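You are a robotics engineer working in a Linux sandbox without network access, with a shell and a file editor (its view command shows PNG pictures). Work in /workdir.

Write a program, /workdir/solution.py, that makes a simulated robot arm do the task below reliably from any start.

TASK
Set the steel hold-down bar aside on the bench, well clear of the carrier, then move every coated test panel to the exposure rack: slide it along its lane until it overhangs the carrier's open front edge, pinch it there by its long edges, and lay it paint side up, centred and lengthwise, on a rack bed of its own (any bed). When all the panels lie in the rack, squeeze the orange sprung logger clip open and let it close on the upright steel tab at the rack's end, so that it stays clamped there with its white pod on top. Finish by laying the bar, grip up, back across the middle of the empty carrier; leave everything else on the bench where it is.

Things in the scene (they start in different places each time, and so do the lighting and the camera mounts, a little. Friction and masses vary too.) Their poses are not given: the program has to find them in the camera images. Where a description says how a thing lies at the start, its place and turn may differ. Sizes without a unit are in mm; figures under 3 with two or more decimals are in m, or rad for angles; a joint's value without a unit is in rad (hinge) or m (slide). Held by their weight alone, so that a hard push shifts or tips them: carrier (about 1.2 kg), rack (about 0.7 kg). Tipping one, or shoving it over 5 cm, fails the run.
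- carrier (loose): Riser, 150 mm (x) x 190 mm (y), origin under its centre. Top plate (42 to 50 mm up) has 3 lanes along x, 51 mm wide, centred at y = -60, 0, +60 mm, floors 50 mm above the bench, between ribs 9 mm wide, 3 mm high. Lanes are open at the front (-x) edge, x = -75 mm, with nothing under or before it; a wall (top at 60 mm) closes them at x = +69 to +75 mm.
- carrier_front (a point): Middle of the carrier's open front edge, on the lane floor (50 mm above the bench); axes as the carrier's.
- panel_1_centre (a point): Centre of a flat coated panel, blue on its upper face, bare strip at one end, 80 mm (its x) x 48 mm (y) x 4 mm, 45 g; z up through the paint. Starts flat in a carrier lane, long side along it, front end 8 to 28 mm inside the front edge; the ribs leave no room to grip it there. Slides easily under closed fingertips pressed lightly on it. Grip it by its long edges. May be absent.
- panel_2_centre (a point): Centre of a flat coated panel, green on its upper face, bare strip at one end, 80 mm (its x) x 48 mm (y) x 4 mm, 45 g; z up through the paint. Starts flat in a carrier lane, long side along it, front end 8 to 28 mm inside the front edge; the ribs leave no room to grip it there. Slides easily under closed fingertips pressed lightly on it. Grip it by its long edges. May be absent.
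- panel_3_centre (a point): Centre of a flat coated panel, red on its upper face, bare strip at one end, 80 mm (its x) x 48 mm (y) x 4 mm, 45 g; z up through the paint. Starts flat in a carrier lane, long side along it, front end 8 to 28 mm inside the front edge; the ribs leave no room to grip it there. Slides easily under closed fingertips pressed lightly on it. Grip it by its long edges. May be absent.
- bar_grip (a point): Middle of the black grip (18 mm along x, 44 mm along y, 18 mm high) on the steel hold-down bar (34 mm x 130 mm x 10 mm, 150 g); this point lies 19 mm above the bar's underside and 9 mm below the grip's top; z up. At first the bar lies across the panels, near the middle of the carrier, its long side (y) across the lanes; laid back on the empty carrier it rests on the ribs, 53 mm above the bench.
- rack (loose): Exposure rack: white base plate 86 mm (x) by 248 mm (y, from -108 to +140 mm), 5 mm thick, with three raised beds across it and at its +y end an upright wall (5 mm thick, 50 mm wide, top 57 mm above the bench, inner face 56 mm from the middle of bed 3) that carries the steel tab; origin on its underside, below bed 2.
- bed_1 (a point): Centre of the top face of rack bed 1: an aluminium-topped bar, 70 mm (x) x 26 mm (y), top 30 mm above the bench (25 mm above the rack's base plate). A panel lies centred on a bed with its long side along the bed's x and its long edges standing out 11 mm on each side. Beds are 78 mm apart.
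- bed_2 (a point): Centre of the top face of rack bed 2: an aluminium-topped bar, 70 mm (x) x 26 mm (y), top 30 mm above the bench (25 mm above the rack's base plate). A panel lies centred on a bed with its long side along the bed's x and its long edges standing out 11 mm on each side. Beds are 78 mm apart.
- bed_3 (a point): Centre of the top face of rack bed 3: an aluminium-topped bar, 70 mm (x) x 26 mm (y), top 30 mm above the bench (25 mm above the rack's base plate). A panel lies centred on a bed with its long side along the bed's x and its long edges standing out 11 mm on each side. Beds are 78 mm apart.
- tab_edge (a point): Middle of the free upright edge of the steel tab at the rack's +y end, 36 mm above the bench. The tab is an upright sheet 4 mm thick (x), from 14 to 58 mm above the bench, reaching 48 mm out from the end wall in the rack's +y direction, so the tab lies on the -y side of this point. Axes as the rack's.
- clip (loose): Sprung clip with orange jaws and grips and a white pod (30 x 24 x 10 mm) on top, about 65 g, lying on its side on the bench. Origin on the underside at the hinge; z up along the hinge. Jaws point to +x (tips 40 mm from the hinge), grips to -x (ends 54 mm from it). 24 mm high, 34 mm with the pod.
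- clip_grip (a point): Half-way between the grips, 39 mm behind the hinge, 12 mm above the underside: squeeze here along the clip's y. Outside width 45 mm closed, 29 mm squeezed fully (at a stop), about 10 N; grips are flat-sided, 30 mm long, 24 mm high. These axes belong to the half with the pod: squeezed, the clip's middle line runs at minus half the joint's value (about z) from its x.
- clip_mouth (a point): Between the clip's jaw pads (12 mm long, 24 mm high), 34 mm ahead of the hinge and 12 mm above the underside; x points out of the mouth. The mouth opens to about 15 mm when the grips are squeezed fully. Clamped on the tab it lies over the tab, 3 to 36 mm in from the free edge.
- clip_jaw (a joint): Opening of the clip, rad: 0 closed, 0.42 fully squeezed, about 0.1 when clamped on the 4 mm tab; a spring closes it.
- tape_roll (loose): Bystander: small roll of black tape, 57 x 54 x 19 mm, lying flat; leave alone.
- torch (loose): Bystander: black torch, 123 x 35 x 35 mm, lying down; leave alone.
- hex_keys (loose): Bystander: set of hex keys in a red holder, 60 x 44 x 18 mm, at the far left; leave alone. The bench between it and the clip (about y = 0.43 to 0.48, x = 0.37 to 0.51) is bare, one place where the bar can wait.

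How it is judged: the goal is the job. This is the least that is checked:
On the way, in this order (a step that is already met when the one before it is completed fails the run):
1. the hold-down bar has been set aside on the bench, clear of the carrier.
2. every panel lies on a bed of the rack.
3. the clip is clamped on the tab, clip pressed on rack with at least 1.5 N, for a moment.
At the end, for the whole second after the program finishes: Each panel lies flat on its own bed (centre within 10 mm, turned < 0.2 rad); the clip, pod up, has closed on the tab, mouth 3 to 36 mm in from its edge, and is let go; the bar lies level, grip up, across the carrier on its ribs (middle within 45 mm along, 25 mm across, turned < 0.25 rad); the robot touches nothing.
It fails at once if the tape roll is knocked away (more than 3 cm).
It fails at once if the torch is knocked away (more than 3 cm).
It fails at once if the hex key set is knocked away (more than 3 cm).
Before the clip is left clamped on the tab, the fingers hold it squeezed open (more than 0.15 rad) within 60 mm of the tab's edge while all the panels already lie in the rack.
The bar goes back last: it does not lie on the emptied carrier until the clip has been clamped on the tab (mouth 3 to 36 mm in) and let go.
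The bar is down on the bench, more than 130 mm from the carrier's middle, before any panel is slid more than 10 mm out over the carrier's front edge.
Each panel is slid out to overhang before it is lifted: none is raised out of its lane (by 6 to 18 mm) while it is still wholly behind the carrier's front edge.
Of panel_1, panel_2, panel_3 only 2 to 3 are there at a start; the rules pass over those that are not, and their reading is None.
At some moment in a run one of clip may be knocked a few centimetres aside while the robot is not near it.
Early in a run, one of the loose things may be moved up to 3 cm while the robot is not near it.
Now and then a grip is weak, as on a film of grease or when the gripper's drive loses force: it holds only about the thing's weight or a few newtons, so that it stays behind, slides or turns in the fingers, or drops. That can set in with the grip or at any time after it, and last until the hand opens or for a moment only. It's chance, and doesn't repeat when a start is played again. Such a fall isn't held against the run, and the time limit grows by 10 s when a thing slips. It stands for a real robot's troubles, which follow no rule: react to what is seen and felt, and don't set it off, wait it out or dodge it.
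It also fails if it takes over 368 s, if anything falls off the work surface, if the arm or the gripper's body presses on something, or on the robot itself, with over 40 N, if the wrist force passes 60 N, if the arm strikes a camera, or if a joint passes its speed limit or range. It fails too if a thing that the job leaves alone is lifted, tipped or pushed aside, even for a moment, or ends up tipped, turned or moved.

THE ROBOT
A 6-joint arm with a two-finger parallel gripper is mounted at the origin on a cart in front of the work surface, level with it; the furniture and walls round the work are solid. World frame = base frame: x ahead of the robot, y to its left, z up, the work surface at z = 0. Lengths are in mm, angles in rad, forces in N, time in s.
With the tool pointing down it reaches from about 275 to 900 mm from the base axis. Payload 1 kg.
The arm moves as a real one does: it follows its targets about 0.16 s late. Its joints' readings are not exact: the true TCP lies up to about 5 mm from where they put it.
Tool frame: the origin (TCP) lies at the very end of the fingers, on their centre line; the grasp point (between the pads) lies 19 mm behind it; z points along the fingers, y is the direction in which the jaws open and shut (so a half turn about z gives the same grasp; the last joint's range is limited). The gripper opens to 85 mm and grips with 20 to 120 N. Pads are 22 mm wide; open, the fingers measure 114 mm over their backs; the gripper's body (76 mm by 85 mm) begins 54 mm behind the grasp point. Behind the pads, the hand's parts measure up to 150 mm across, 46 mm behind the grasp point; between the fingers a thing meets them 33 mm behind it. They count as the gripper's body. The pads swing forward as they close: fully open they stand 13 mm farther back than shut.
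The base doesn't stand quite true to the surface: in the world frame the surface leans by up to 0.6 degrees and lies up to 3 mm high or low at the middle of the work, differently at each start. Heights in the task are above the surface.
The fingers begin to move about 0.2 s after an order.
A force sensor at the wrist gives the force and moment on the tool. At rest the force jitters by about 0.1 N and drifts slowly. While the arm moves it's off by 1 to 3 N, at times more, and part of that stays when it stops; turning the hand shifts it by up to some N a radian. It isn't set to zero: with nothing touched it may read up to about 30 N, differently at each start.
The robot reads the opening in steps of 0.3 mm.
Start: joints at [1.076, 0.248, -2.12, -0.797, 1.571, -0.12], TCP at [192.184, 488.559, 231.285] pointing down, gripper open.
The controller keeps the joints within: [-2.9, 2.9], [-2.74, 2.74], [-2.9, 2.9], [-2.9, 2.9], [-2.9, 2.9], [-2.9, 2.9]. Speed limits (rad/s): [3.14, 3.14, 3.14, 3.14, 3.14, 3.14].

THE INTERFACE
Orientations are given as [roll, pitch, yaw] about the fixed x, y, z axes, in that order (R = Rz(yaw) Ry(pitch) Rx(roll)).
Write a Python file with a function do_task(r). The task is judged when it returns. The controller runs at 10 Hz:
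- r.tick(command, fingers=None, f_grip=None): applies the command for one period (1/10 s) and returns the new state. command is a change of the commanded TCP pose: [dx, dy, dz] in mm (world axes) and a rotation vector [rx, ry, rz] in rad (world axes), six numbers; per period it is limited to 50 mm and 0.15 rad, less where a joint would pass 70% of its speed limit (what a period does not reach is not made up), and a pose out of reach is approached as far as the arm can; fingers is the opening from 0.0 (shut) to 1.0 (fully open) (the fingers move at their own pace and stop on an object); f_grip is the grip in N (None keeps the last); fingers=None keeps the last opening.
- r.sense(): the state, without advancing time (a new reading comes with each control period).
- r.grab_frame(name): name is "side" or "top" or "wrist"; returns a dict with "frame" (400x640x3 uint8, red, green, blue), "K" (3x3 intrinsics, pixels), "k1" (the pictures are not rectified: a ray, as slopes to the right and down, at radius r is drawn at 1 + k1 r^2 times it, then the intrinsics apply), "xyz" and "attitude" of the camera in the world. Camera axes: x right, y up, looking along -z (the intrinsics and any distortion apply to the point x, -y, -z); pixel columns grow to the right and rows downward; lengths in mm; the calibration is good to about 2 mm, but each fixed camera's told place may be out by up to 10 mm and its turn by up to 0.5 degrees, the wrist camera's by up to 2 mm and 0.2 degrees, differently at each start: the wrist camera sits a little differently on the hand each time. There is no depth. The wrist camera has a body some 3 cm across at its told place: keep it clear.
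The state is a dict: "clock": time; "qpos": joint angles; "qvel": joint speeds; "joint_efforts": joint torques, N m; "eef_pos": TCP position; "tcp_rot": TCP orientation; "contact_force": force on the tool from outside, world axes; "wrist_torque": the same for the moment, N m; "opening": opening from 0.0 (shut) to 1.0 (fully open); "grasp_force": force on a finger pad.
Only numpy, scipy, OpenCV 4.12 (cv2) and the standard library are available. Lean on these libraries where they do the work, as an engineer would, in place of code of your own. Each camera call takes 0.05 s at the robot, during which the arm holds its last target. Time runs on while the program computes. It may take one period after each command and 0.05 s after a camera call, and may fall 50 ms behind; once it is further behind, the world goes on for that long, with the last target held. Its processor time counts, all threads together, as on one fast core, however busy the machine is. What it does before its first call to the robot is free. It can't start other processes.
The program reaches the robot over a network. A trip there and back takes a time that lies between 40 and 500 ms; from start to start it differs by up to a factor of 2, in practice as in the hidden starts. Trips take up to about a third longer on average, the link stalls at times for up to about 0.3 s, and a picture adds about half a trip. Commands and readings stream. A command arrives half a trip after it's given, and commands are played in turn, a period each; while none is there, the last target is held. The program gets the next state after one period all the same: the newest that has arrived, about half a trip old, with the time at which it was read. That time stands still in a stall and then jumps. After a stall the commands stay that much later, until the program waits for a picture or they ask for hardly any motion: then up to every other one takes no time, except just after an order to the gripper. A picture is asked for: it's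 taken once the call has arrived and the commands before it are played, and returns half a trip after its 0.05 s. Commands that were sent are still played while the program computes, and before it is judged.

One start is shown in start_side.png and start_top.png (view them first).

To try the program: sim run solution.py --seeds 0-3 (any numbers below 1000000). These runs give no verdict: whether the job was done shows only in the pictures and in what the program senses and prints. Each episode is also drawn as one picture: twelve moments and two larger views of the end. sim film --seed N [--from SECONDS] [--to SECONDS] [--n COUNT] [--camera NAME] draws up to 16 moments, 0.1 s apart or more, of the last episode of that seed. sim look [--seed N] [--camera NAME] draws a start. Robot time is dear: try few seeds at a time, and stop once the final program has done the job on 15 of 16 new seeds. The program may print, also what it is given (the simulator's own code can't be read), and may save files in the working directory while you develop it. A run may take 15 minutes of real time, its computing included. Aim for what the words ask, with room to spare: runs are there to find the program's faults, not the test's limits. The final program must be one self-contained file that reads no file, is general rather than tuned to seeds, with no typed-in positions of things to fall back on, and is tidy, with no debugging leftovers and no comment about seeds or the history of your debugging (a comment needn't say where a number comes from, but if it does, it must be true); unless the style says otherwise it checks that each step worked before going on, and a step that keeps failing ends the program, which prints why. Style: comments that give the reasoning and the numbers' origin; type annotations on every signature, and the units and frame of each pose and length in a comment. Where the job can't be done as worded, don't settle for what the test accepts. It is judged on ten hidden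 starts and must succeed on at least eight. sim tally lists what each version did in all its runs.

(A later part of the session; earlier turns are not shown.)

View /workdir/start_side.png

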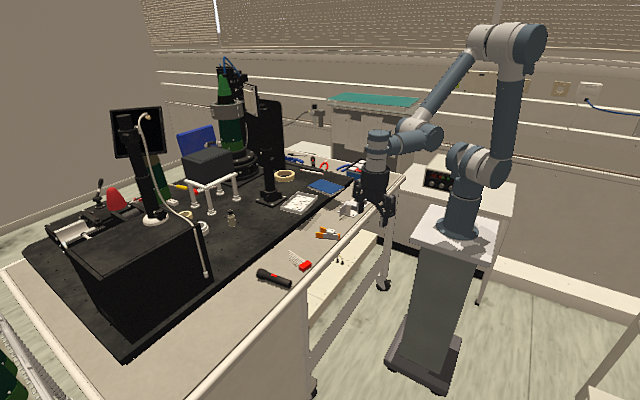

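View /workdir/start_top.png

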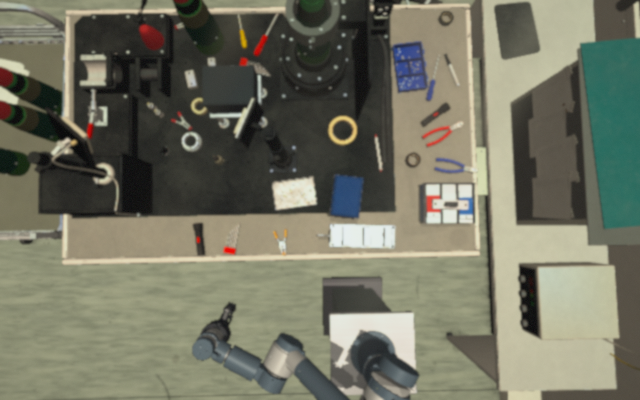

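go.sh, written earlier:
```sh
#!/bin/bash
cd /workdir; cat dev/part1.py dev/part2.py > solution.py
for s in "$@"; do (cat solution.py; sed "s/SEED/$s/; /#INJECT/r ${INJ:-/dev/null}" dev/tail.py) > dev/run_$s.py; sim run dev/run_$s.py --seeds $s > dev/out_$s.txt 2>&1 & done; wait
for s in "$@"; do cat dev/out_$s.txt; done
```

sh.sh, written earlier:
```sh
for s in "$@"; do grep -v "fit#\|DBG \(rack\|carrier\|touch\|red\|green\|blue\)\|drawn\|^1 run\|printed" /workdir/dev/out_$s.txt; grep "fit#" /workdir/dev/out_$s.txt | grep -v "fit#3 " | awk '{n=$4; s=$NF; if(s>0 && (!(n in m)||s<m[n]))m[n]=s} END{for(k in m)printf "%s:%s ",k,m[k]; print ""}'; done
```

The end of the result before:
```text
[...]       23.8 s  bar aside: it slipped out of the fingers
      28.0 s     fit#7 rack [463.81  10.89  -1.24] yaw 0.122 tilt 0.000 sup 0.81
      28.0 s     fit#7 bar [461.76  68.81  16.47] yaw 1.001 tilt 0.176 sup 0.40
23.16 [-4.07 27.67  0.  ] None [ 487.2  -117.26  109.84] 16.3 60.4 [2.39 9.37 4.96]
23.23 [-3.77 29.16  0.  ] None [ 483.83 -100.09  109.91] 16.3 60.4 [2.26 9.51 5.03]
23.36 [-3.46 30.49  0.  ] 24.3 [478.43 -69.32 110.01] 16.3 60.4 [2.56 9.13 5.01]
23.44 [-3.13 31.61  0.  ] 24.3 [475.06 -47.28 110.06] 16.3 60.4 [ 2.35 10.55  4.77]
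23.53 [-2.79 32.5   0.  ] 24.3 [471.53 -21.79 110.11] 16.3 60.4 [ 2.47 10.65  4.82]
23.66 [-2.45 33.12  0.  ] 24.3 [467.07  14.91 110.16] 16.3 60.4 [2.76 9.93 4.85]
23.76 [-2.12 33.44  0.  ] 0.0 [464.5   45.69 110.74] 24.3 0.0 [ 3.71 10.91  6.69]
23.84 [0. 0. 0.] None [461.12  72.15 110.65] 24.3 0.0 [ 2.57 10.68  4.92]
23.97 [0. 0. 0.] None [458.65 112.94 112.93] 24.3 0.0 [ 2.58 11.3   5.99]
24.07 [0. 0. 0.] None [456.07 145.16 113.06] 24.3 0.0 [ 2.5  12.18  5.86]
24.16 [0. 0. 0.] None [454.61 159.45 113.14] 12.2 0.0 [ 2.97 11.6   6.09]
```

```bash
cd /workdir/dev; wc -l part1.py part2.py; cat part1.py
```

```bash
cd /workdir/dev; sed -n 1,420p part2.py
```

```bash
cd /workdir/dev; sed -n '421,$p' part2.py
```

```bash
cd /workdir/dev; cat go.sh sh.sh tail.py inj_base.py inj_10.py inj_11.py inj_12.py lg.py ed.py t9.py; ls; sim tally
```

```text
  378 part1.py
  780 part2.py
 1158 total
"""Moves the coated panels from the carrier to the exposure rack, clamps the logger clip on the
rack's tab and lays the hold-down bar back.

Things are found with the wrist camera, by fitting models made of boxes to the edges in its pictures.
Every step looks, acts and looks again; after a slip it finds the thing wherever it fell and starts over.

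Units: lengths in mm, angles in rad, forces in N, times in s. "World" is the base frame as the joint
readings give it. That is up to 5 mm off, but camera and fingers share the error, so it cancels.
A Pose maps a thing's own frame (described at its model) to the world, unless a comment says otherwise.
"""
from __future__ import annotations

from dataclasses import dataclass
from functools import partial
from itertools import product
from typing import Any, Callable, Iterable, Sequence

import cv2
import numpy as np
from numpy.typing import ArrayLike
from scipy.ndimage import maximum_filter
from scipy.optimize import least_squares
from scipy.spatial.transform import Rotation

Array = np.ndarray


class StepFailed(Exception):
    """One attempt at a step did not work; the step may be tried again."""


class GiveUp(Exception):
    """The job cannot go on."""


# ------------------------------------------------------------------------------------------ geometry

def wrap(angle: float, period: float = 2 * np.pi) -> float:
    """The equivalent angle nearest to zero, rad."""
    return (angle + period / 2) % period - period / 2


@dataclass(frozen=True)
class Pose:
    p: Array  # origin in the parent frame, mm
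    R: Array  # columns: own axes in the parent frame

    @staticmethod
    def at(x: float = 0, y: float = 0, z: float = 0, yaw: float = 0, pitch: float = 0, roll: float = 0) -> Pose:
        return Pose(np.array([x, y, z], float), Rotation.from_euler("xyz", [roll, pitch, yaw]).as_matrix())

    def __matmul__(self, other: Pose) -> Pose:
        return Pose(self.apply(other.p), self.R @ other.R)

    def apply(self, points: ArrayLike) -> Array:
        """Points in the own frame -> parent frame, mm."""
        return np.asarray(points, float) @ self.R.T + self.p

    def inv(self) -> Pose:
        return Pose(-self.R.T @ self.p, self.R.T)

    def raised(self, dz: float) -> Pose:
        """Shifted by dz mm along the parent's z."""
        return Pose(self.p + [0, 0, dz], self.R)

    def level(self) -> Pose:
        """The same place and heading without the tilt."""
        return Pose.at(*self.p, yaw=self.yaw)

    @property
    def yaw(self) -> float:
        return float(np.arctan2(self.R[1, 0], self.R[0, 0]))

    @property
    def tilt(self) -> float:
        """Angle between the own and the parent's z axis, rad."""
        return float(np.arccos(np.clip(self.R[2, 2], -1, 1)))


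def hand_down(x: float, y: float, z: float, yaw: float = 0) -> Pose:
    """Tool pose pointing down, mm. The camera sits on the tool's +x side, which heads along yaw."""
    return Pose.at(x, y, z, yaw=yaw, roll=np.pi)


# -------------------------------------------------------------------------------------------- models

@dataclass(frozen=True)
class Part:
    """A box or a disc of a thing. `cue` names the picture channel (View.cue) in which it stands out
    from its surroundings; a part without one only hides others and is an obstacle."""
    pose: Pose  # its centre in the thing's frame
    half: Array  # half sizes, mm
    cue: str | None
    disc: bool = False
    either_way: bool = False  # it can also be darker than what it lies on

    def outline(self, side: int = 1) -> Array:
        """Corners of the top (side 1) or bottom (-1) face, anticlockwise, in the thing's frame, mm."""
        if self.disc:
            turn = np.arange(12) * np.pi / 6
            ring = np.c_[np.cos(turn), np.sin(turn)]
        else:
            ring = np.array([[1, 1], [-1, 1], [-1, -1], [1, -1]])
        return self.pose.apply(np.c_[ring, np.full(len(ring), side)] * self.half)


Model = Sequence[Part]


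def box(x: tuple[float, float], y: tuple[float, float], z: tuple[float, float], cue: str | None = None,
        yaw: float = 0, either_way: bool = False) -> Part:
    """A box from its extents (mm, thing's frame), then swung by yaw about that frame's z axis."""
    extent = np.array([x, y, z], float)
    return Part(Pose.at(yaw=yaw) @ Pose.at(*extent.mean(1)), np.ptp(extent, axis=1) / 2, cue, either_way=either_way)


def dot(x: float, y: float, z: float, diameter: float) -> Part:
    """A dark round mark (screw head, hole) on a face that looks up; mm, thing's frame."""
    return Part(Pose.at(x, y, z + 0.3), np.array([diameter / 2, diameter / 2, 0.1]), "dark", disc=True)


# Sizes are the task's, except those of the dots, the paint's length, the thickness of the clip's grips
# and jaws and the place of its pod, which were measured in wrist pictures.

# Carrier frame: origin on the bench under its centre, lanes along x, open towards -x.
LANES_Y, LANE_FLOOR, RIB_TOP, FRONT_X = (60, 0, -60), 50, 53, -75
CARRIER = [box((-75, 75), (-95, 95), (0, LANE_FLOOR)), box((69, 75), (-95, 95), (LANE_FLOOR, 60), "dark"),
           *(box((-75, 69), (y - 4.5, y + 4.5), (LANE_FLOOR, RIB_TOP), "dark") for y in (-90, -30, 30, 90))]

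# Bar frame: origin under its middle, long side along y.
BAR = [box((-17, 17), (-65, 65), (0, 10), "light", either_way=True), box((-9, 9), (-22, 22), (10, 28), "dark"),
       dot(0, 55, 10, 8.5), dot(0, -55, 10, 8.5)]

# Rack frame: origin on the bench under bed 2, beds along x, tab towards +y.
BEDS_Y, BED_TOP, TAB_EDGE_Y = (-78, 0, 78), 30, 187
RACK = [box((-43, 43), (-108, 140), (4, 5), "light"),
        *(dot(x, y, 5.5, 8) for x in (-36.5, 36.5) for y in (-100.5, 129)),
        *(box((-35, 35), (y - 13, y + 13), (5, BED_TOP)) for y in BEDS_Y),
        box((-25, 25), (134, 139), (5, 57)), box((-2, 2), (139, TAB_EDGE_Y), (14, 58))]

# Panel frame: origin at its centre, z through the paint, the bare strip with its hole towards -x.
PANELS = {colour: [box((-23, 40), (-24, 24), (1.8, 2), colour), dot(-32, 0, 2, 5.5),
                   box((-40, 40), (-24, 24), (-2, 1.8))] for colour in ("red", "green", "blue")}


def clip_model(opening: float) -> Model:
    """Clip frame: origin under the hinge, x along the middle line towards the mouth. Each half swings
    by half the opening (rad); at the stop, 0.42, the grips are parallel and 29 mm across."""
    parts = [box((-12, 16.5), (-11.5, 11.5), (32, 33), "light", opening / 2), dot(7.5, 0, 33, 10)]  # the pod's top
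    for side in (1, -1):  # a grip, the tip of a jaw, and the arm between them
        parts += [box((-55.5, -27.5), (side * 7.5, side * 14), (0, 24), "orange", -side * (0.42 - opening) / 2),
                  box((36, 40.5), (side * 0.5, side * 6), (23, 24), "orange", side * opening / 2),
                  box((-26, 40), (0, side * 9), (0, 23))]
    return parts


CLIP_SHUT, CLIP_ON_TAB = clip_model(0), clip_model(0.1)
CLIP_MOUTH = (34, 0, 12)

# World frame: the fixed furniture behind the work, triangulated from wrist pictures. A black slab on feet,
# a notebook that sticks out over its edge, and a tray.
NOTEBOOK_X = 504
FURNITURE = [box((527, 900), (-88, 900), (0, 71)), box((NOTEBOOK_X, 680), (42, 155), (62, 83)),
             box((541, 680), (195, 355), (62, 90))]

# Tool frame: the black faces of the fully open pads. In the pictures they end 15 mm behind the TCP.
OPEN_PADS = [box((-11, 11), (side * 42.5, side * 43.5), (-50, -15), "dark") for side in (1, -1)]


# -------------------------------------------------------------------------------------------- vision

class View:
    """One wrist picture with the camera's pose in the world."""
    HAND_ROW = 232  # the fingers and the hand fill most of the picture below this row

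    def __init__(self, frame: dict[str, Any], mount_error: ArrayLike = (0, 0, 0), last_row: int = HAND_ROW) -> None:
        """mount_error: the camera's true place less its told one, camera axes, mm."""
        self.rgb = cv2.GaussianBlur(frame["frame"].astype(np.float32), (0, 0), 0.7)
        self.K, self.k1, self.last_row = np.asarray(frame["K"]), frame["k1"], last_row
        turn = Rotation.from_euler("xyz", frame["attitude"]).as_matrix()
        self.camera = Pose(frame["xyz"] + turn @ mount_error, turn)
        self._cues: dict[str, Array] = {}

    def cue(self, name: str) -> Array:
        """A channel in which parts of that kind are higher than their surroundings, by the order of 1.
        Dividing by the brightness keeps that step the same in light and in shadow. The smoothed
        brightness leaves edges where they are; the pixel's own ("orange" and "... patch") shifts them
        a little but gives the same value on lit and on shaded faces."""
        if name not in self._cues:
            r, g, b = cv2.split(self.rgb)
            value = np.maximum(np.maximum(r, g), b) + 20  # the 20 keeps the noise of black pixels down
            around = cv2.blur(value, (21, 21))
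            self._cues[name] = {
                "dark": lambda: -value / around,
                "light": lambda: 2 * (r + g + b + 60) / cv2.blur(r + g + b + 60, (21, 21)),
                "red": lambda: 1.5 * (r - 1.15 * g) / around,
                "green": lambda: 3 * (g - 0.8 * r - 0.2 * b) / around,
                "blue": lambda: 2 * (b - r) / around,
                "red patch": lambda: 2 * (r - 1.6 * np.maximum(g, b)) / value,
                "green patch": lambda: 5 * (g - 1.08 * np.maximum(r, b)) / value,
                "blue patch": lambda: 3 * (b - np.maximum(1.3 * r, g)) / value,
                "orange": lambda: np.clip(1.5 * (np.minimum(r, 2 * g) - 1.8 * b) / value, 0, 1),
            }[name]()
        return self._cues[name]

    def project(self, points: Array) -> Array:
        """World points (mm) -> pixels (column, row)."""
        local = (points - self.camera.p) @ self.camera.R
        slope = local[..., :2] * [1, -1] / np.maximum(-local[..., 2:], 1)
        # Far outside the picture the distortion polynomial would fold rays back into it.
        slope *= 1 + self.k1 * np.minimum(np.sum(slope ** 2, -1, keepdims=True), 3)
        return slope * self.K.diagonal()[:2] + self.K[:2, 2]

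    def shows(self, pixels: Array) -> Array:
        return np.all((pixels > 3) & (pixels < [self.rgb.shape[1] - 4, self.last_row]), -1)

    def sample(self, cue: str, pixels: Array) -> Array:
        """The cue at a 2-D array of pixels."""
        return cv2.remap(self.cue(cue), pixels.astype(np.float32), None, cv2.INTER_LINEAR,
                         borderMode=cv2.BORDER_REPLICATE)


@dataclass
class Edges:
    """Points on a model's outlines, and what a view shows there."""
    points: Array  # thing's frame, mm
    normals: Array  # outwards, in the picture
    found: Array  # pixel of the best edge along the normal
    offsets: Array  # its distance outwards from the projected point, px; inf where there is none
    weights: Array  # in the support: a part counts as 30 points at most, so that long plain edges prove little


@dataclass(frozen=True)
class Fit:
    pose: Pose
    support: float  # share of the model's outline that lies on edges in the pictures


def hidden(points: Array, eye: Array, parts: Iterable[Part]) -> Array:
    """Which points a part hides from the eye (all in the thing's frame, mm), by the slab test."""
    result = np.zeros(len(points), bool)
    for part in parts:
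        start, ray = (points - part.pose.p) @ part.pose.R, (eye - points) @ part.pose.R + 1e-9
        half = np.maximum(part.half - 0.05, 0.01)  # a part does not hide what merely rests on it
        near, far = np.sort([(-half - start) / ray, (half - start) / ray], axis=0)
        result |= np.maximum(near.max(1), 1e-3) < far.min(1)
    return result


def find_edges(view: View, model: Model, pose: Pose, reach: float, cover: Model = ()) -> Edges:
    """Searches up to `reach` px across the silhouette of each part for the fall in its cue.
    `cover` holds parts of other things, in this thing's frame, that may hide it."""
    eye = pose.inv().apply(view.camera.p)
    steps = np.arange(-reach - 1, reach + 1.1, 0.5)
    results = []
    for part in (part for part in model if part.cue):
        corners = np.vstack([part.outline(1), part.outline(-1)])
        drawn = view.project(pose.apply(corners)).astype(np.float32)
        order = cv2.convexHull(drawn, returnPoints=False)[:, 0]
        hull, sides = corners[order], corners[np.roll(order, -1)] - corners[order]
        lengths = np.linalg.norm(drawn[np.roll(order, -1)] - drawn[order], axis=1).clip(0, 600)
        counts = np.where(lengths > 1, np.ceil(lengths / 3.5), 0).astype(int)  # a point every 3.5 px
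        if not counts.any():
            counts[0] = 1
        along = np.repeat(sides, counts, 0)
        points = np.repeat(hull, counts, 0) + along * np.concatenate([(np.arange(n) + 0.5) / n for n in counts])[:, None]
        pixels = view.project(pose.apply(points))
        tangents = view.project(pose.apply(points + 0.01 * along)) - pixels
        normals = tangents[:, ::-1] * [1, -1] / (np.linalg.norm(tangents, axis=1, keepdims=True) + 1e-9)
        profile = view.sample(part.cue, pixels[:, None] + steps[:, None] * normals[:, None])
        fall = profile[:, :-4] - profile[:, 4:]  # over 2 px
        if part.either_way:
            fall = np.abs(fall)
        peak = (fall == maximum_filter(fall, (1, 3))) & (fall > 0.12)
        peak[:, [0, -1]] = False
        merit = peak * np.sqrt(np.abs(fall)) * np.exp(-0.5 * (steps[2:-2] / reach) ** 2)
        best = np.clip(merit.argmax(1), 1, fall.shape[1] - 2)
        before, top, after = (fall[np.arange(len(best)), best + k] for k in (-1, 0, 1))
        offsets = steps[2:-2][best] + 0.25 * np.clip((after - before) / (2 * top - before - after + 1e-9), -1, 1)
        found = pixels + offsets[:, None] * normals
        offsets[~peak.any(1)] = np.inf
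        keep = view.shows(pixels) & ~hidden(points, eye, [*(p for p in model if p is not part and not p.disc), *cover])
        weights = np.full(keep.sum(), 30 / max(keep.sum(), 30))
        results.append((points[keep], normals[keep], found[keep], offsets[keep], weights))
    return Edges(*map(np.concatenate, zip(*results)))


# How far a fit is expected to move from its first guess: x, y, z (mm), roll, pitch, yaw (rad), thing's axes.
LEVEL = (20, 20, 10, 0.005, 0.005, 0.3)
SAME_HEIGHT = (20, 20, 0.05, 0.001, 0.001, 0.3)
ANYHOW = (20, 20, 8, 0.15, 0.15, 0.3)


def refine(views: Sequence[View], model: Model, guess: Pose, freedom: Sequence[float],
           cover: Sequence[tuple[Model, Pose]] = ()) -> Fit:
    """Pulls the model onto the edges in all views, searching ever closer. A seventh parameter swells
    the outlines (px): blur shifts edges in a non-linear cue, which would be mistaken for distance."""
    def moved(x: Array) -> Pose:
        return guess @ Pose(x[:3], Rotation.from_rotvec(x[3:6]).as_matrix())

    def residuals(x: Array) -> Array:  # px
        pose = moved(x)
        return np.concatenate([
            (np.sum((e.found - view.project(pose.apply(e.points))) * e.normals, 1) - x[6])[np.isfinite(e.offsets)]
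            for view, e in zip(views, edges)] + [x / spread])

    def loss(z: Array) -> Array:
        """Cauchy's for the edges, of which those of shadows are outliers; plain squares for the priors."""
        rho = np.array([np.log1p(z), 1 / (1 + z), np.zeros_like(z)])
        rho[0, -7:], rho[1, -7:] = z[-7:], 1
        return rho

    x, spread = np.zeros(7), np.array([*freedom, 0.2])
    covering = [Part(guess.inv() @ pose @ part.pose, part.half, None) for parts, pose in cover for part in parts]
    for reach in (8, 5, 3, 2):
        edges = [find_edges(view, model, moved(x), reach, covering) for view in views]
        x = least_squares(residuals, x, x_scale=spread, loss=loss, f_scale=reach / 5, max_nfev=6).x
    edges = [find_edges(view, model, moved(x), 2, covering) for view in views]
    matched = sum(e.weights @ (np.abs(e.offsets - x[6]) < 1) for e in edges)
    # A few visible points prove nothing, so the share is taken of at least 36.
    return Fit(moved(x), matched / max(sum(e.weights.sum() for e in edges), 36))


def best_fit(views: Sequence[View], model: Model, guesses: Iterable[Pose], freedom: Sequence[float],
             cover: Sequence[tuple[Model, Pose]] = ()) -> Fit:
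    return max((refine(views, model, guess, freedom, cover) for guess in guesses), key=lambda fit: fit.support,
               default=Fit(Pose.at(), 0))


def template_guesses(view: View, model: Model, z: float, yaws: Array, area: Array, count: int = 3) -> list[Pose]:
    """Likeliest poses of a thing that stands level at world height z within area (world, mm:
    [[x from, to], [y from, to]]). The picture is rectified to the height of each part's top, and its
    gradients are correlated with the normals of that part's outline, for every yaw."""
    cell = 2.5  # mm
    parts = [part for part in model if part.cue]
    rim = int(max(np.linalg.norm(part.outline()[:, :2], axis=1).max() for part in parts) / cell) + 2
    xs, ys = (low + cell * np.arange(-rim, (high - low) / cell + rim) for low, high in area)
    scores = np.zeros((len(yaws), len(xs) - 2 * rim, len(ys) - 2 * rim), np.float32)
    for cue, top in {(part.cue, round(part.outline()[0, 2])) for part in parts}:
        pixels = view.project(np.stack(np.broadcast_arrays(xs[:, None], ys, z + top), -1))
        fall = -np.dstack(np.gradient(cv2.GaussianBlur(view.sample(cue, pixels), (0, 0), 0.7)))
        fall *= view.shows(pixels)[..., None] / (np.linalg.norm(fall, axis=2, keepdims=True) + 0.1)
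        for score, yaw in zip(scores, yaws):
            shape = np.zeros((2 * rim + 1, 2 * rim + 1), np.uint8)
            for part in parts:
                if (part.cue, round(part.outline()[0, 2])) == (cue, top):
                    corners = Pose.at(yaw=yaw).apply(part.outline())[:, 1::-1] / cell + rim
                    cv2.fillConvexPoly(shape, np.int32(corners * 16), 255, cv2.LINE_AA, shift=4)
            normals = -np.dstack(np.gradient(shape.astype(np.float32) / 255))
            length = np.linalg.norm(normals, axis=2).sum() * cell  # of the outline, mm
            score += cv2.matchTemplate(fall, normals, cv2.TM_CCORR) / np.sqrt(length)  # long plain edges prove little
    guesses = []
    for _ in range(count):
        k, i, j = np.unravel_index(scores.argmax(), scores.shape)
        guesses.append(Pose.at(xs[i + rim], ys[j + rim], z, yaws[k]))
        scores[max(k - 2, 0):k + 3, max(i - 4, 0):i + 5, max(j - 4, 0):j + 5] = 0
    return guesses


def paint_guesses(view: View, colour: str) -> list[Pose]:
    """Poses, at any height and tilt, that put the panel's paint on a four-cornered patch of its colour."""
    mask = np.uint8(view.cue(f"{colour} patch")[:view.last_row] > 0.45)
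    corners = PANELS[colour][0].outline()[::-1] * [1, 1, 0]  # the planar solver wants them at z = 0
    guesses = []
    for patch in cv2.findContours(mask, cv2.RETR_EXTERNAL, cv2.CHAIN_APPROX_NONE)[0]:
        hull = cv2.convexHull(patch)
        if cv2.contourArea(patch) < 400 or len(hull) < 4:
            continue
        quad = cv2.approxPolyN(hull.astype(np.float32), 4).reshape(4, 2).astype(float)
        for start in range(4):
            _, turns, places, errors = cv2.solvePnPGeneric(
                corners, np.roll(quad, start, 0), view.K, np.array([view.k1, 0, 0, 0]), flags=cv2.SOLVEPNP_IPPE)
            for turn, place, error in zip(turns, places, errors):
                # OpenCV's camera axes are the told ones turned over about x.
                pose = view.camera @ Pose.at(roll=np.pi) @ Pose(place[:, 0], cv2.Rodrigues(turn)[0]) @ Pose.at(z=-2)
                if error[0] < 3 and -30 < pose.p[2] < 90 and pose.tilt < 1.5:
                    guesses.append((error[0], pose))
    return [pose for _, pose in sorted(guesses, key=lambda guess: guess[0])[:6]]
```

```text


# ----------------------------------------------------------------------------------------------- arm

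FULL_OPENING = 85  # mm


def pad_retreat(opening: float) -> float:
    """How far the fingertips stand behind the TCP at an opening, mm: an arc, 0 shut and 13 fully open."""
    return 56.5 - float(np.sqrt(56.8 ** 2 - (opening / 2 - 5.5) ** 2))


def hand_points(opening: float) -> Array:
    """Points on the fingers and on the linkage behind them at an opening; tool frame, mm."""
    # (height above the tips, half width along x, reach beyond the pad's face), after the task's 114 and
    # 150 mm across. The last 2.5 mm are left out: the tips may feel their way onto a floor.
    sections = [(2.5, 11, 8), (7, 11, 9), (12, 11, 14), (21, 11, 15), (30, 14, 16), (36, 14, 18), (41, 14, 24),
                (46, 14, 33), (54, 20, 33), (62, 20, 33), (73, 38, 12)]
    return np.array([(x * half, side * (opening / 2 + y * reach), -pad_retreat(opening) - height)
                     for (height, half, reach), x, y, side in product(sections, np.linspace(-1, 1, 7), (0, 0.5, 1), (1, -1))])


def clearance(points: Array, things: Iterable[tuple[Model, Pose]]) -> float:
    """Least distance from world points to the things' parts, mm; negative inside one."""
    least = np.inf
    low, high = points.min(0), points.max(0)
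    for model, pose in things:
        for part in (part for part in model if not part.disc):
            frame = pose @ part.pose
            if np.linalg.norm(frame.p - frame.p.clip(low, high)) - np.linalg.norm(part.half) < least:
                beyond = np.abs((points - frame.p) @ frame.R) - part.half
                least = min(least, np.min(np.linalg.norm(beyond.clip(0), axis=1) + beyond.max(1).clip(None, 0)))
    return least


class Arm:
    """Motion, fingers and camera. Readings come back up to about 0.8 s after the command that caused them,
    so free moves are streamed blind and moves into contact are slow."""
    CAMERA_AHEAD, CAMERA_RIGHT, CAMERA_UP = 67, 15, 143  # of the TCP with the hand down, mm, as the frames tell it
    STIFFNESS = 10  # N/mm, measured by pressing the fingertips on the bench
    CREEP = 2.5  # mm/s into contact: 0.8 s of overrun then makes 20 N, a third of the wrist's limit

    def __init__(self, robot: Any) -> None:
        self.robot = robot
        self.state = robot.sense()
        self.target = self.pose  # the commanded tool pose, which the controller only takes changes of
        self.mount_error = np.zeros(3)  # camera axes, mm
        self.held_width: float | None = None  # mm; while set, every period checks that the thing is still there
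        self.grip_force = 0.0  # N, as last ordered

    @property
    def pose(self) -> Pose:
        return Pose(np.array(self.state["eef_pos"]), Rotation.from_euler("xyz", self.state["tcp_rot"]).as_matrix())

    @property
    def opening(self) -> float:
        """mm"""
        return self.state["opening"] * FULL_OPENING

    @property
    def force(self) -> Array:
        """World axes, N, with the sensor's unknown offset."""
        return np.array(self.state["contact_force"])

    def tick(self, pose: Pose | None = None, opening: float | None = None, grip: float | None = None) -> None:
        """One period towards a tool pose (default: stay), with an opening in mm and a grip in N."""
        pose = pose or self.target
        step = np.r_[pose.p - self.target.p, Rotation.from_matrix(pose.R @ self.target.R.T).as_rotvec()]
        self.state = self.robot.tick(step, None if opening is None else opening / FULL_OPENING, grip)
        self.target = pose
        if self.held_width is not None and abs(self.opening - self.held_width) > 5:
            self.held_width = None
            raise StepFailed("it slipped out of the fingers")

    def wait(self, done: Callable[[], bool], timeout: float) -> bool:
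        for _ in range(round(timeout * 10)):
            if done():
                return True
            self.tick()
        return done()

    def pause(self, duration: float) -> None:
        self.wait(lambda: False, duration)

    def settle(self, tolerance: float = 0.8) -> None:
        """Waits until the readings have arrived within `tolerance` mm of the target."""
        self.wait(lambda: np.linalg.norm(self.pose.p - self.target.p) < tolerance
                  and np.abs(self.state["qvel"]).max() < 0.015 * tolerance, 2.5)

    def resync(self) -> None:
        """Takes the pose at rest as the commanded one. They differ by some mm until the arm has moved."""
        self.pause(1.8)
        self.target = self.pose

    @staticmethod
    def wrist_angle(pose: Pose) -> float:
        """The last joint's angle for a hand that points about down, rad. The base joint trails the TCP's
        bearing because the wrist sits 63 mm to the side of the arm's plane."""
        return wrap(np.arctan2(pose.p[1], pose.p[0]) - np.arcsin(63 / np.hypot(*pose.p[:2])) - pose.yaw)

    def can_reach(self, pose: Pose) -> bool:
        """Within the last joint's range (2.9 rad), and not leaning so far that the hand's body comes down."""
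        return abs(self.wrist_angle(pose)) < 2.7 and pose.tilt > np.pi - 0.55

    def move(self, goal: Pose, speed: float = 300, opening: float | None = None, bow: bool = False) -> None:
        """To a tool pose, starting and ending smoothly; speed is the peak, mm/s. The hand turns the way that
        keeps the last joint in range, at up to 1.2 rad/s so that the controller cuts no step short.
        The path is straight, or with `bow` curves round the corner at the lesser x, away from the furniture."""
        start = self.target
        corner = (start.p + goal.p) / 2
        if bow:
            corner[:2] = min(start.p[0], goal.p[0]), np.interp(0.2, [0, 1], [p[1] for p in sorted(
                (start.p, goal.p), key=lambda p: -p[0])])
        bearing = wrap(np.arctan2(goal.p[1], goal.p[0]) - np.arctan2(start.p[1], start.p[0]))
        turn = bearing + self.wrist_angle(start) - self.wrist_angle(goal)
        turn += wrap(goal.yaw - start.yaw - turn)
        lean = Rotation.from_matrix(start.R.T @ Pose.at(yaw=-turn).R @ goal.R).as_rotvec()
        distance = np.linalg.norm(goal.p - start.p)
        # The cubic's peak speed is 1.5 times its mean; the root keeps the acceleration under 1 m/s^2.
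        time = max(1.5 * distance / speed, np.sqrt(6 * distance / 1000), 1.5 * np.hypot(turn, 2 * np.linalg.norm(lean)) / 1.2)
        for u in np.linspace(0, 1, int(time * 10) + 2)[1:]:
            s = u * u * (3 - 2 * u)
            self.tick(Pose((1 - s) ** 2 * start.p + 2 * s * (1 - s) * corner + s ** 2 * goal.p,
                           Pose.at(yaw=s * turn).R @ start.R @ Rotation.from_rotvec(s * lean).as_matrix()), opening)

    def rise_to(self, z: float, speed: float = 300) -> None:
        """Straight up to world height z, mm, if the TCP is lower."""
        if self.target.p[2] < z:
            self.move(self.target.raised(z - self.target.p[2]), speed)

    def ease_up(self) -> None:
        """The first 4 mm of a rise out of close quarters: a brisk start makes the hand sway by 2 or 3 mm."""
        self.move(self.target.raised(4), 15)

    def mean_force(self) -> Array:
        """The sensor's present offset, N, to be taken at rest."""
        readings = []
        for _ in range(2):
            self.tick()
            readings.append(self.force)
        return np.mean(readings, 0)

    def feel(self, shift: ArrayLike, speed: float = CREEP, limit: float = 2.5) -> bool:
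        """Moves by `shift` (world, mm) until a force of `limit` N opposes it; then takes the overrun back
        and says True."""
        self.settle()
        zero, start, length = self.mean_force(), self.target, np.linalg.norm(shift)
        direction = np.asarray(shift) / length
        for k in range(1, int(length / speed * 10) + 30):
            self.tick(Pose(start.p + direction * min(k * speed / 10, length), start.R))
            gone, push = (self.pose.p - start.p) @ direction, (zero - self.force) @ direction
            if push > limit:
                self.tick(Pose(start.p + direction * gone, start.R))
                return True
            if k * speed / 10 >= length and gone > length - 0.4:
                break
        return False

    def set_opening(self, opening: float) -> None:
        """Opens or shuts the empty hand (mm) and waits for it."""
        self.tick(opening=opening)
        if not self.wait(lambda: abs(self.opening - opening) < 2, 3):
            raise StepFailed("the fingers are blocked")

    def grip(self, width: float, force: float, squeeze_from: float = 0) -> bool:
        """Closes with `force` N on a thing that then reads `width` mm, and says whether that force built up.
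        If the thing gives way from a width of `squeeze_from` mm, the hand rises as the pads swing down, so
        as not to press it into the bench."""
        start = self.target
        for opening in np.arange(squeeze_from, width, -4):
            self.tick(start.raised(pad_retreat(squeeze_from) - pad_retreat(opening)), opening, force)
        self.tick(opening=0, grip=force)
        self.wait(lambda: self.opening < width + 2.5, 2)
        self.pause(0.4)
        if self.opening < width - 4 or self.opening > width + 4 and self.state["grasp_force"] > force / 2:
            raise StepFailed(f"the fingers closed to {self.opening:.0f} mm instead of {width:.0f}")
        self.grip_force = force
        return self.grip_is_firm

    @property
    def grip_is_firm(self) -> bool:
        return self.state["grasp_force"] > 0.7 * self.grip_force

    def release(self, opening: float, sprung_to: float = 0) -> None:
        """Opens to `opening` mm at 40 mm/s, so that nothing is flicked away. A sprung thing cannot follow
        such steps and would drop, so up to its own width `sprung_to` (mm) they go at 6 mm/s."""
        self.held_width = None
        start = self.opening
        for step in (*np.arange(start, sprung_to, 0.6), *np.arange(max(start, sprung_to), opening, 4)):
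            self.tick(opening=step)
        self.set_opening(opening)

    def look(self, last_row: int = View.HAND_ROW) -> View:
        """A picture is taken after the commands before it; three idle periods let the arm catch up with them."""
        self.pause(0.3)
        view = View(self.robot.grab_frame("wrist"), self.mount_error, last_row)
        self.tick()
        return view

    def tool_in(self, view: View) -> Pose:
        """The tool's pose when the view was taken."""
        return view.camera @ self.camera_in_tool.inv()

    def calibrate_camera(self) -> None:
        """The camera sits up to 2 mm from its told place; where it sees the open pads tells how."""
        tool, view = self.pose, self.look(last_row=285)
        pads = refine([view], OPEN_PADS, tool, (2, 2, 2, 1e-4, 1e-4, 1e-4))
        if pads.support > 0.6 and np.linalg.norm(tool.p - pads.pose.p) < 4:
            self.mount_error = (tool.p - pads.pose.p) @ view.camera.R
        self.camera_in_tool = tool.inv() @ view.camera @ Pose.at(*self.mount_error)

    def viewpoint(self, point: ArrayLike, distance: float, yaw: float, left: float = 0) -> Pose:
        """Tool pose that puts the camera `distance` mm above a world point and `left` mm beside it."""
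        spot = Pose.at(*point, yaw=yaw).apply([-self.CAMERA_AHEAD, self.CAMERA_RIGHT + left, distance - self.CAMERA_UP])
        return hand_down(*spot, yaw)


# ----------------------------------------------------------------------------------------------- job

# The strip of bench in front of the robot on which the work stands, and camera stations that cover it;
# world, mm.
STRIP_X, BENCH_EDGE_X, STATION_DISTANCE = (350, 650), 365, 380
STATIONS = [np.array([500.0, y, 0]) for y in (350, 50, -250)]
# The bare place that the task offers for the bar; world, mm.
PARKING_X, PARKING_Y = 445, (435, 480)
TRAVEL_Z = 108  # TCP above the bench, mm: over the tray (90) and the bar's grip on the carrier (82)

OVERHANG = 32  # mm of a panel beyond the edge: room for the 22 mm pads, its centre of mass still 8 mm inside
PRESS = 6  # N on a panel to slide it
# The jaws' friction alone often lets the clip's tail sag to the bench. So it goes on high and deep enough
# for the front of its pod to rest on the tab's top edge, which keeps it level, its mouth 46 mm up.
CLIP_DEPTH = 21.5  # mm of the mouth past the free edge: the pod overlaps from 17, the hinge meets the edge at 25
CLIP_LIFT = 42  # mm of the clip's underside above the bench on the way in: the pod passes 8 mm over the tab
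FLATTEN = 12  # N with which a drooping panel is pressed flat: it swings between the pads at less
FOUND = 0.52  # support that counts as found: true fits gave 0.6 and more, false ones up to about 0.42
# Headings tried in the search, rad. The carrier and the rack face the robot, more or less.
FULL_TURN, HALF_TURN, FIXTURE_YAWS = np.arange(-3.1, 3.2, 0.1), np.arange(-1.5, 1.7, 0.1), np.arange(-0.8, 0.8, 0.04)


@dataclass(frozen=True)
class Grasp:
    tool: Pose  # in the thing's frame
    width: float  # of the thing between the pads, mm
    opening: float  # on the way in, mm
    cost: float  # lowest is best


def grasps(spots: Iterable[tuple[float, float, float, float]], width: float, openings: Sequence[float]) -> list[Grasp]:
    """Grasps from above at spots (x, height of the closed tips, yaw, cost) in the thing's frame, mm."""
    return [Grasp(hand_down(x, 0, z - pad_retreat(width), yaw), width, opening, cost + k)
            for (x, z, yaw, cost), (k, opening) in product(spots, enumerate(openings))]


# The bar is best held across the grip's 18 mm: broad faces, and the camera sees one half of the bar.
BAR_GRASPS = (grasps([(0, 13, np.pi / 2, 0), (0, 13, -np.pi / 2, 0), (0, 18, np.pi / 2, 4)], 18, (44, 32, 26))
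              + grasps([(0, 13, 0, 3), (0, 13, np.pi, 3)], 44, (66, 54)))
CLIP_FLARE, CLIP_SQUEEZED = 51, 27  # mm across the ends of its grips when shut, and as the fingers read them squeezed
# Held from behind, camera over the grips: the clip starts with its mouth towards the robot, and the
# last joint cannot turn the hand round to that side.
CLIP_GRASPS = grasps([(-39, z, yaw, z / 3) for z in (2, 7) for yaw in (np.pi, 0)], CLIP_SQUEEZED, (66, 59))
# A panel that has fallen is pinched wherever there is room, the nearer its middle and the deeper the better.
FALLEN_PANEL_GRASPS = grasps([(x, z, yaw, abs(x + 6) / 8 + (z + 10) / 4 + 3 * yaw) for x in range(-36, 37, 6)
                             for z in (-10, -5, -1) for yaw in (0, np.pi)], 48, (62, 55))


def slipped(expected: Pose, seen: Pose) -> bool:
    """Whether a thing is seen farther from its expected pose than one picture's error."""
    change = expected.inv() @ seen
    return np.linalg.norm(change.p) > 3.5 or change.tilt > 0.1


class Job:
    """Each step looks at its thing and returns True if that is where it belongs. If not, it does the next
    thing towards that and returns False, so the next call is both the check and the retry."""

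    def __init__(self, robot: Any) -> None:
        self.arm = Arm(robot)
        self.models: dict[str, Model] = {"carrier": CARRIER, "rack": RACK, "bar": BAR, "clip": CLIP_SHUT, **PANELS}
        self.poses: dict[str, Pose] = {}  # last known, world
        self.beds: dict[str, float] = {}  # panel's colour -> its bed's y in the rack's frame, mm
        self.held: str | None = None  # what the fingers have closed on,
        self.grasp: Grasp | None = None  # how,
        self.lifted = False  # and whether it has left its support

    def say(self, text: str) -> None:
        print(f"{self.arm.state['clock']:6.1f} s  {text}")

    # ---- looking

    @property
    def bench_z(self) -> float:
        """World height of the bench at the rack, mm; elsewhere it differs by up to about 6 mm."""
        return self.poses["rack"].p[2] if "rack" in self.poses else 0.0

    def bench_z_at(self, y: float) -> float:
        """World height of the bench at world y, mm, along the line through the rack's and the carrier's.
        The slope is kept within the 0.6 degrees by which the surface may lean."""
        rack, carrier = self.poses["rack"].p, self.poses["carrier"].p
        return rack[2] + (y - rack[1]) * np.clip((carrier[2] - rack[2]) / (carrier[1] - rack[1]), -0.011, 0.011)

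    def others(self, *names: str) -> list[tuple[Model, Pose]]:
        """The furniture and all known things but the named ones."""
        return [(FURNITURE, Pose.at().raised(self.bench_z))] + [
            (self.models[name], pose) for name, pose in self.poses.items() if name not in names]

    def travel(self, goal: Pose, opening: float | None = None) -> None:
        """To a tool pose (or as much higher as it takes) over everything, with the hand empty; opening in mm."""
        height = self.bench_z + TRAVEL_Z
        if self.arm.target.p[2] < height - 30:
            self.arm.ease_up()
        self.arm.rise_to(height)
        self.arm.move(goal.raised(max(height - goal.p[2], 0)), opening=opening)

    def look_at(self, point: Array, distance: float, yaw: float = 0, baseline: float = 70) -> list[View]:
        """A stereo pair (or one view, for baseline 0) from `distance` mm above a world point."""
        stops = [self.arm.viewpoint(point, distance, yaw, left) for left in {-baseline / 2, baseline / 2}]
        views = []
        for stop in sorted(stops, key=lambda pose: np.linalg.norm(pose.p - self.arm.target.p)):
            self.travel(stop)
            views.append(self.arm.look())
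        return views

    def fit(self, name: str, views: Sequence[View], around: Array, radius: float, freedom: Sequence[float] = LEVEL) -> Fit:
        """The best fit of a thing within `radius` mm of a world point. `freedom` is for the carrier and the rack."""
        model, last = self.models[name], [self.poses[name]] if name in self.poses else []
        area = np.c_[around[:2] - radius, around[:2] + radius]
        area[0] = area[0].clip(*STRIP_X)
        if name in PANELS:
            return best_fit(views, model, [guess for view in views for guess in paint_guesses(view, name)] + last, ANYHOW)
        if name in ("carrier", "rack"):
            guesses = template_guesses(views[0], model, last[0].p[2] if last else self.bench_z, FIXTURE_YAWS, area, 2)
            cover = self.others("carrier", "rack", "clip")
            return best_fit(views, model, guesses + [pose.level() for pose in last], freedom, cover)
        # The bar and the clip may lie on the bench, on the rack or on the carrier; the last height comes first.
        heights = [pose.p[2] for pose in last]
        heights += [z for z in self.bench_z + np.array([0, BED_TOP, RIB_TOP]) if not last or abs(z - heights[0]) > 8]
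        best = Fit(Pose.at(), 0)
        for z in heights:
            guesses = template_guesses(views[0], model, z, HALF_TURN if name == "bar" else FULL_TURN, area)
            for shape in (CLIP_SHUT, CLIP_ON_TAB) if name == "clip" else (model,):
                fit = best_fit(views, shape, guesses + last, ANYHOW)
                if fit.support > best.support and fit.pose.p[2] > self.bench_z - 15:
                    best = fit
            if best.support > 0.62:
                break
        return best

    def find(self, name: str, distance: float, centre: Array | None = None, yaw: float = 0) -> Pose:
        """Measures a thing from `distance` mm above where it should be (or above `centre`, world, mm), and
        the carrier and the rack too if they are close by. If it is not there, the strip is searched."""
        point = self.poses[name].p if centre is None else centre
        stations = sorted(STATIONS, key=lambda station: abs(station[1] - point[1]))
        for _ in range(len(STATIONS) + 2):
            views = self.look_at(point, distance, yaw)
            for fixture in ("carrier", "rack"):
                if fixture != name and np.linalg.norm((self.poses[fixture].p - point)[:2]) < 110:
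                    fit = self.fit(fixture, views, self.poses[fixture].p, 45, SAME_HEIGHT)
                    if fit.support > FOUND:
                        self.poses[fixture] = fit.pose
            fit = self.fit(name, views, point, 75)
            if fit.support > FOUND and np.linalg.norm((fit.pose.p - point)[:2]) < 75:
                self.poses[name] = fit.pose
                return fit.pose
            while fit.support < FOUND:
                if not stations:
                    raise StepFailed(f"cannot find the {name}")
                station = stations.pop(0)
                fit = self.fit(name, self.look_at(station, STATION_DISTANCE, baseline=0), station, 220)
            self.poses[name], point, yaw = fit.pose, fit.pose.p, 0
        raise StepFailed(f"cannot measure the {name}")

    def survey(self) -> None:
        """Finds the rack, the carrier and the clip on the way along the strip. The bar starts on the carrier."""
        self.arm.calibrate_camera()
        self.arm.move(self.arm.viewpoint(STATIONS[0], STATION_DISTANCE, 0))
        self.arm.resync()
        views = [self.look_at(station, STATION_DISTANCE, baseline=0)[0] for station in STATIONS]
        for name in ("rack", "carrier", "clip"):
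            fit = Fit(Pose.at(), 0)
            for view, station in zip(views, STATIONS):
                if fit.support < 0.75:
                    fit = max(fit, self.fit(name, [view], station, 190), key=lambda each: each.support)
            if fit.support < FOUND:
                raise GiveUp(f"cannot find the {name}")
            # All views together fix the height, unless the thing was moved between them.
            joint = refine(views, self.models[name], fit.pose, LEVEL)
            self.poses[name] = (joint if joint.support > 0.8 * fit.support else fit).pose
            self.say(f"DBG {name} {fit.pose.p} {fit.support:.2f} joint {joint.pose.p} {joint.support:.2f}")
        self.poses["bar"] = self.poses["carrier"] @ Pose.at(z=LANE_FLOOR + 4)

    def find_panels(self) -> bool:
        """Sees which panels are there and gives each a bed. The lane nearest the rack goes first, to the
        farthest bed that is needed, so that no panel is carried over another."""
        self.find("rack", 250)
        views = self.look_at(self.poses["carrier"].apply([-12, 0, LANE_FLOOR]), 290, self.poses["carrier"].yaw)
        for colour in PANELS:
            fit = self.fit(colour, views, self.poses["carrier"].p, 130)
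            if fit.support > FOUND and np.linalg.norm((fit.pose.p - self.poses["carrier"].p)[:2]) < 130:
                self.poses[colour] = fit.pose
        found = sorted((colour for colour in PANELS if colour in self.poses), key=lambda colour: -self.poses[colour].p[1])
        if len(found) < 2:
            raise StepFailed("fewer than two panels are seen in the carrier")
        self.beds = dict(zip(found, BEDS_Y[len(found) - 1::-1]))
        return True

    # ---- handling

    def choose_grasp(self, name: str, options: Iterable[Grasp]) -> Grasp | None:
        """The best grasp for which the hand has room on its way down, or None. On a thing that lies askew
        the hand leans with it, wholly, partly or not at all."""
        thing, obstacles, rated = self.poses[name], self.others(name), []
        righting = np.cross(thing.R[:, 2], [0, 0, 1]) / np.sinc(thing.tilt / np.pi)  # rotation vector
        for grasp, upright in product(options, (1,) if thing.tilt < 0.1 else (0, 0.5, 1)):
            tool = thing @ grasp.tool
            tool = Pose(tool.p, Rotation.from_rotvec(righting * upright).as_matrix() @ tool.R)
            in_hand = tool.inv() @ thing
            # The pads must stay about parallel to the faces they close on.
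            if self.arm.can_reach(tool) and abs(in_hand.R[1, 2]) < 0.3:
                cost = grasp.cost + 8 * upright * thing.tilt + 0.2 * abs(self.arm.wrist_angle(tool))
                rated.append(Grasp(in_hand.inv(), grasp.width, grasp.opening, cost))
```

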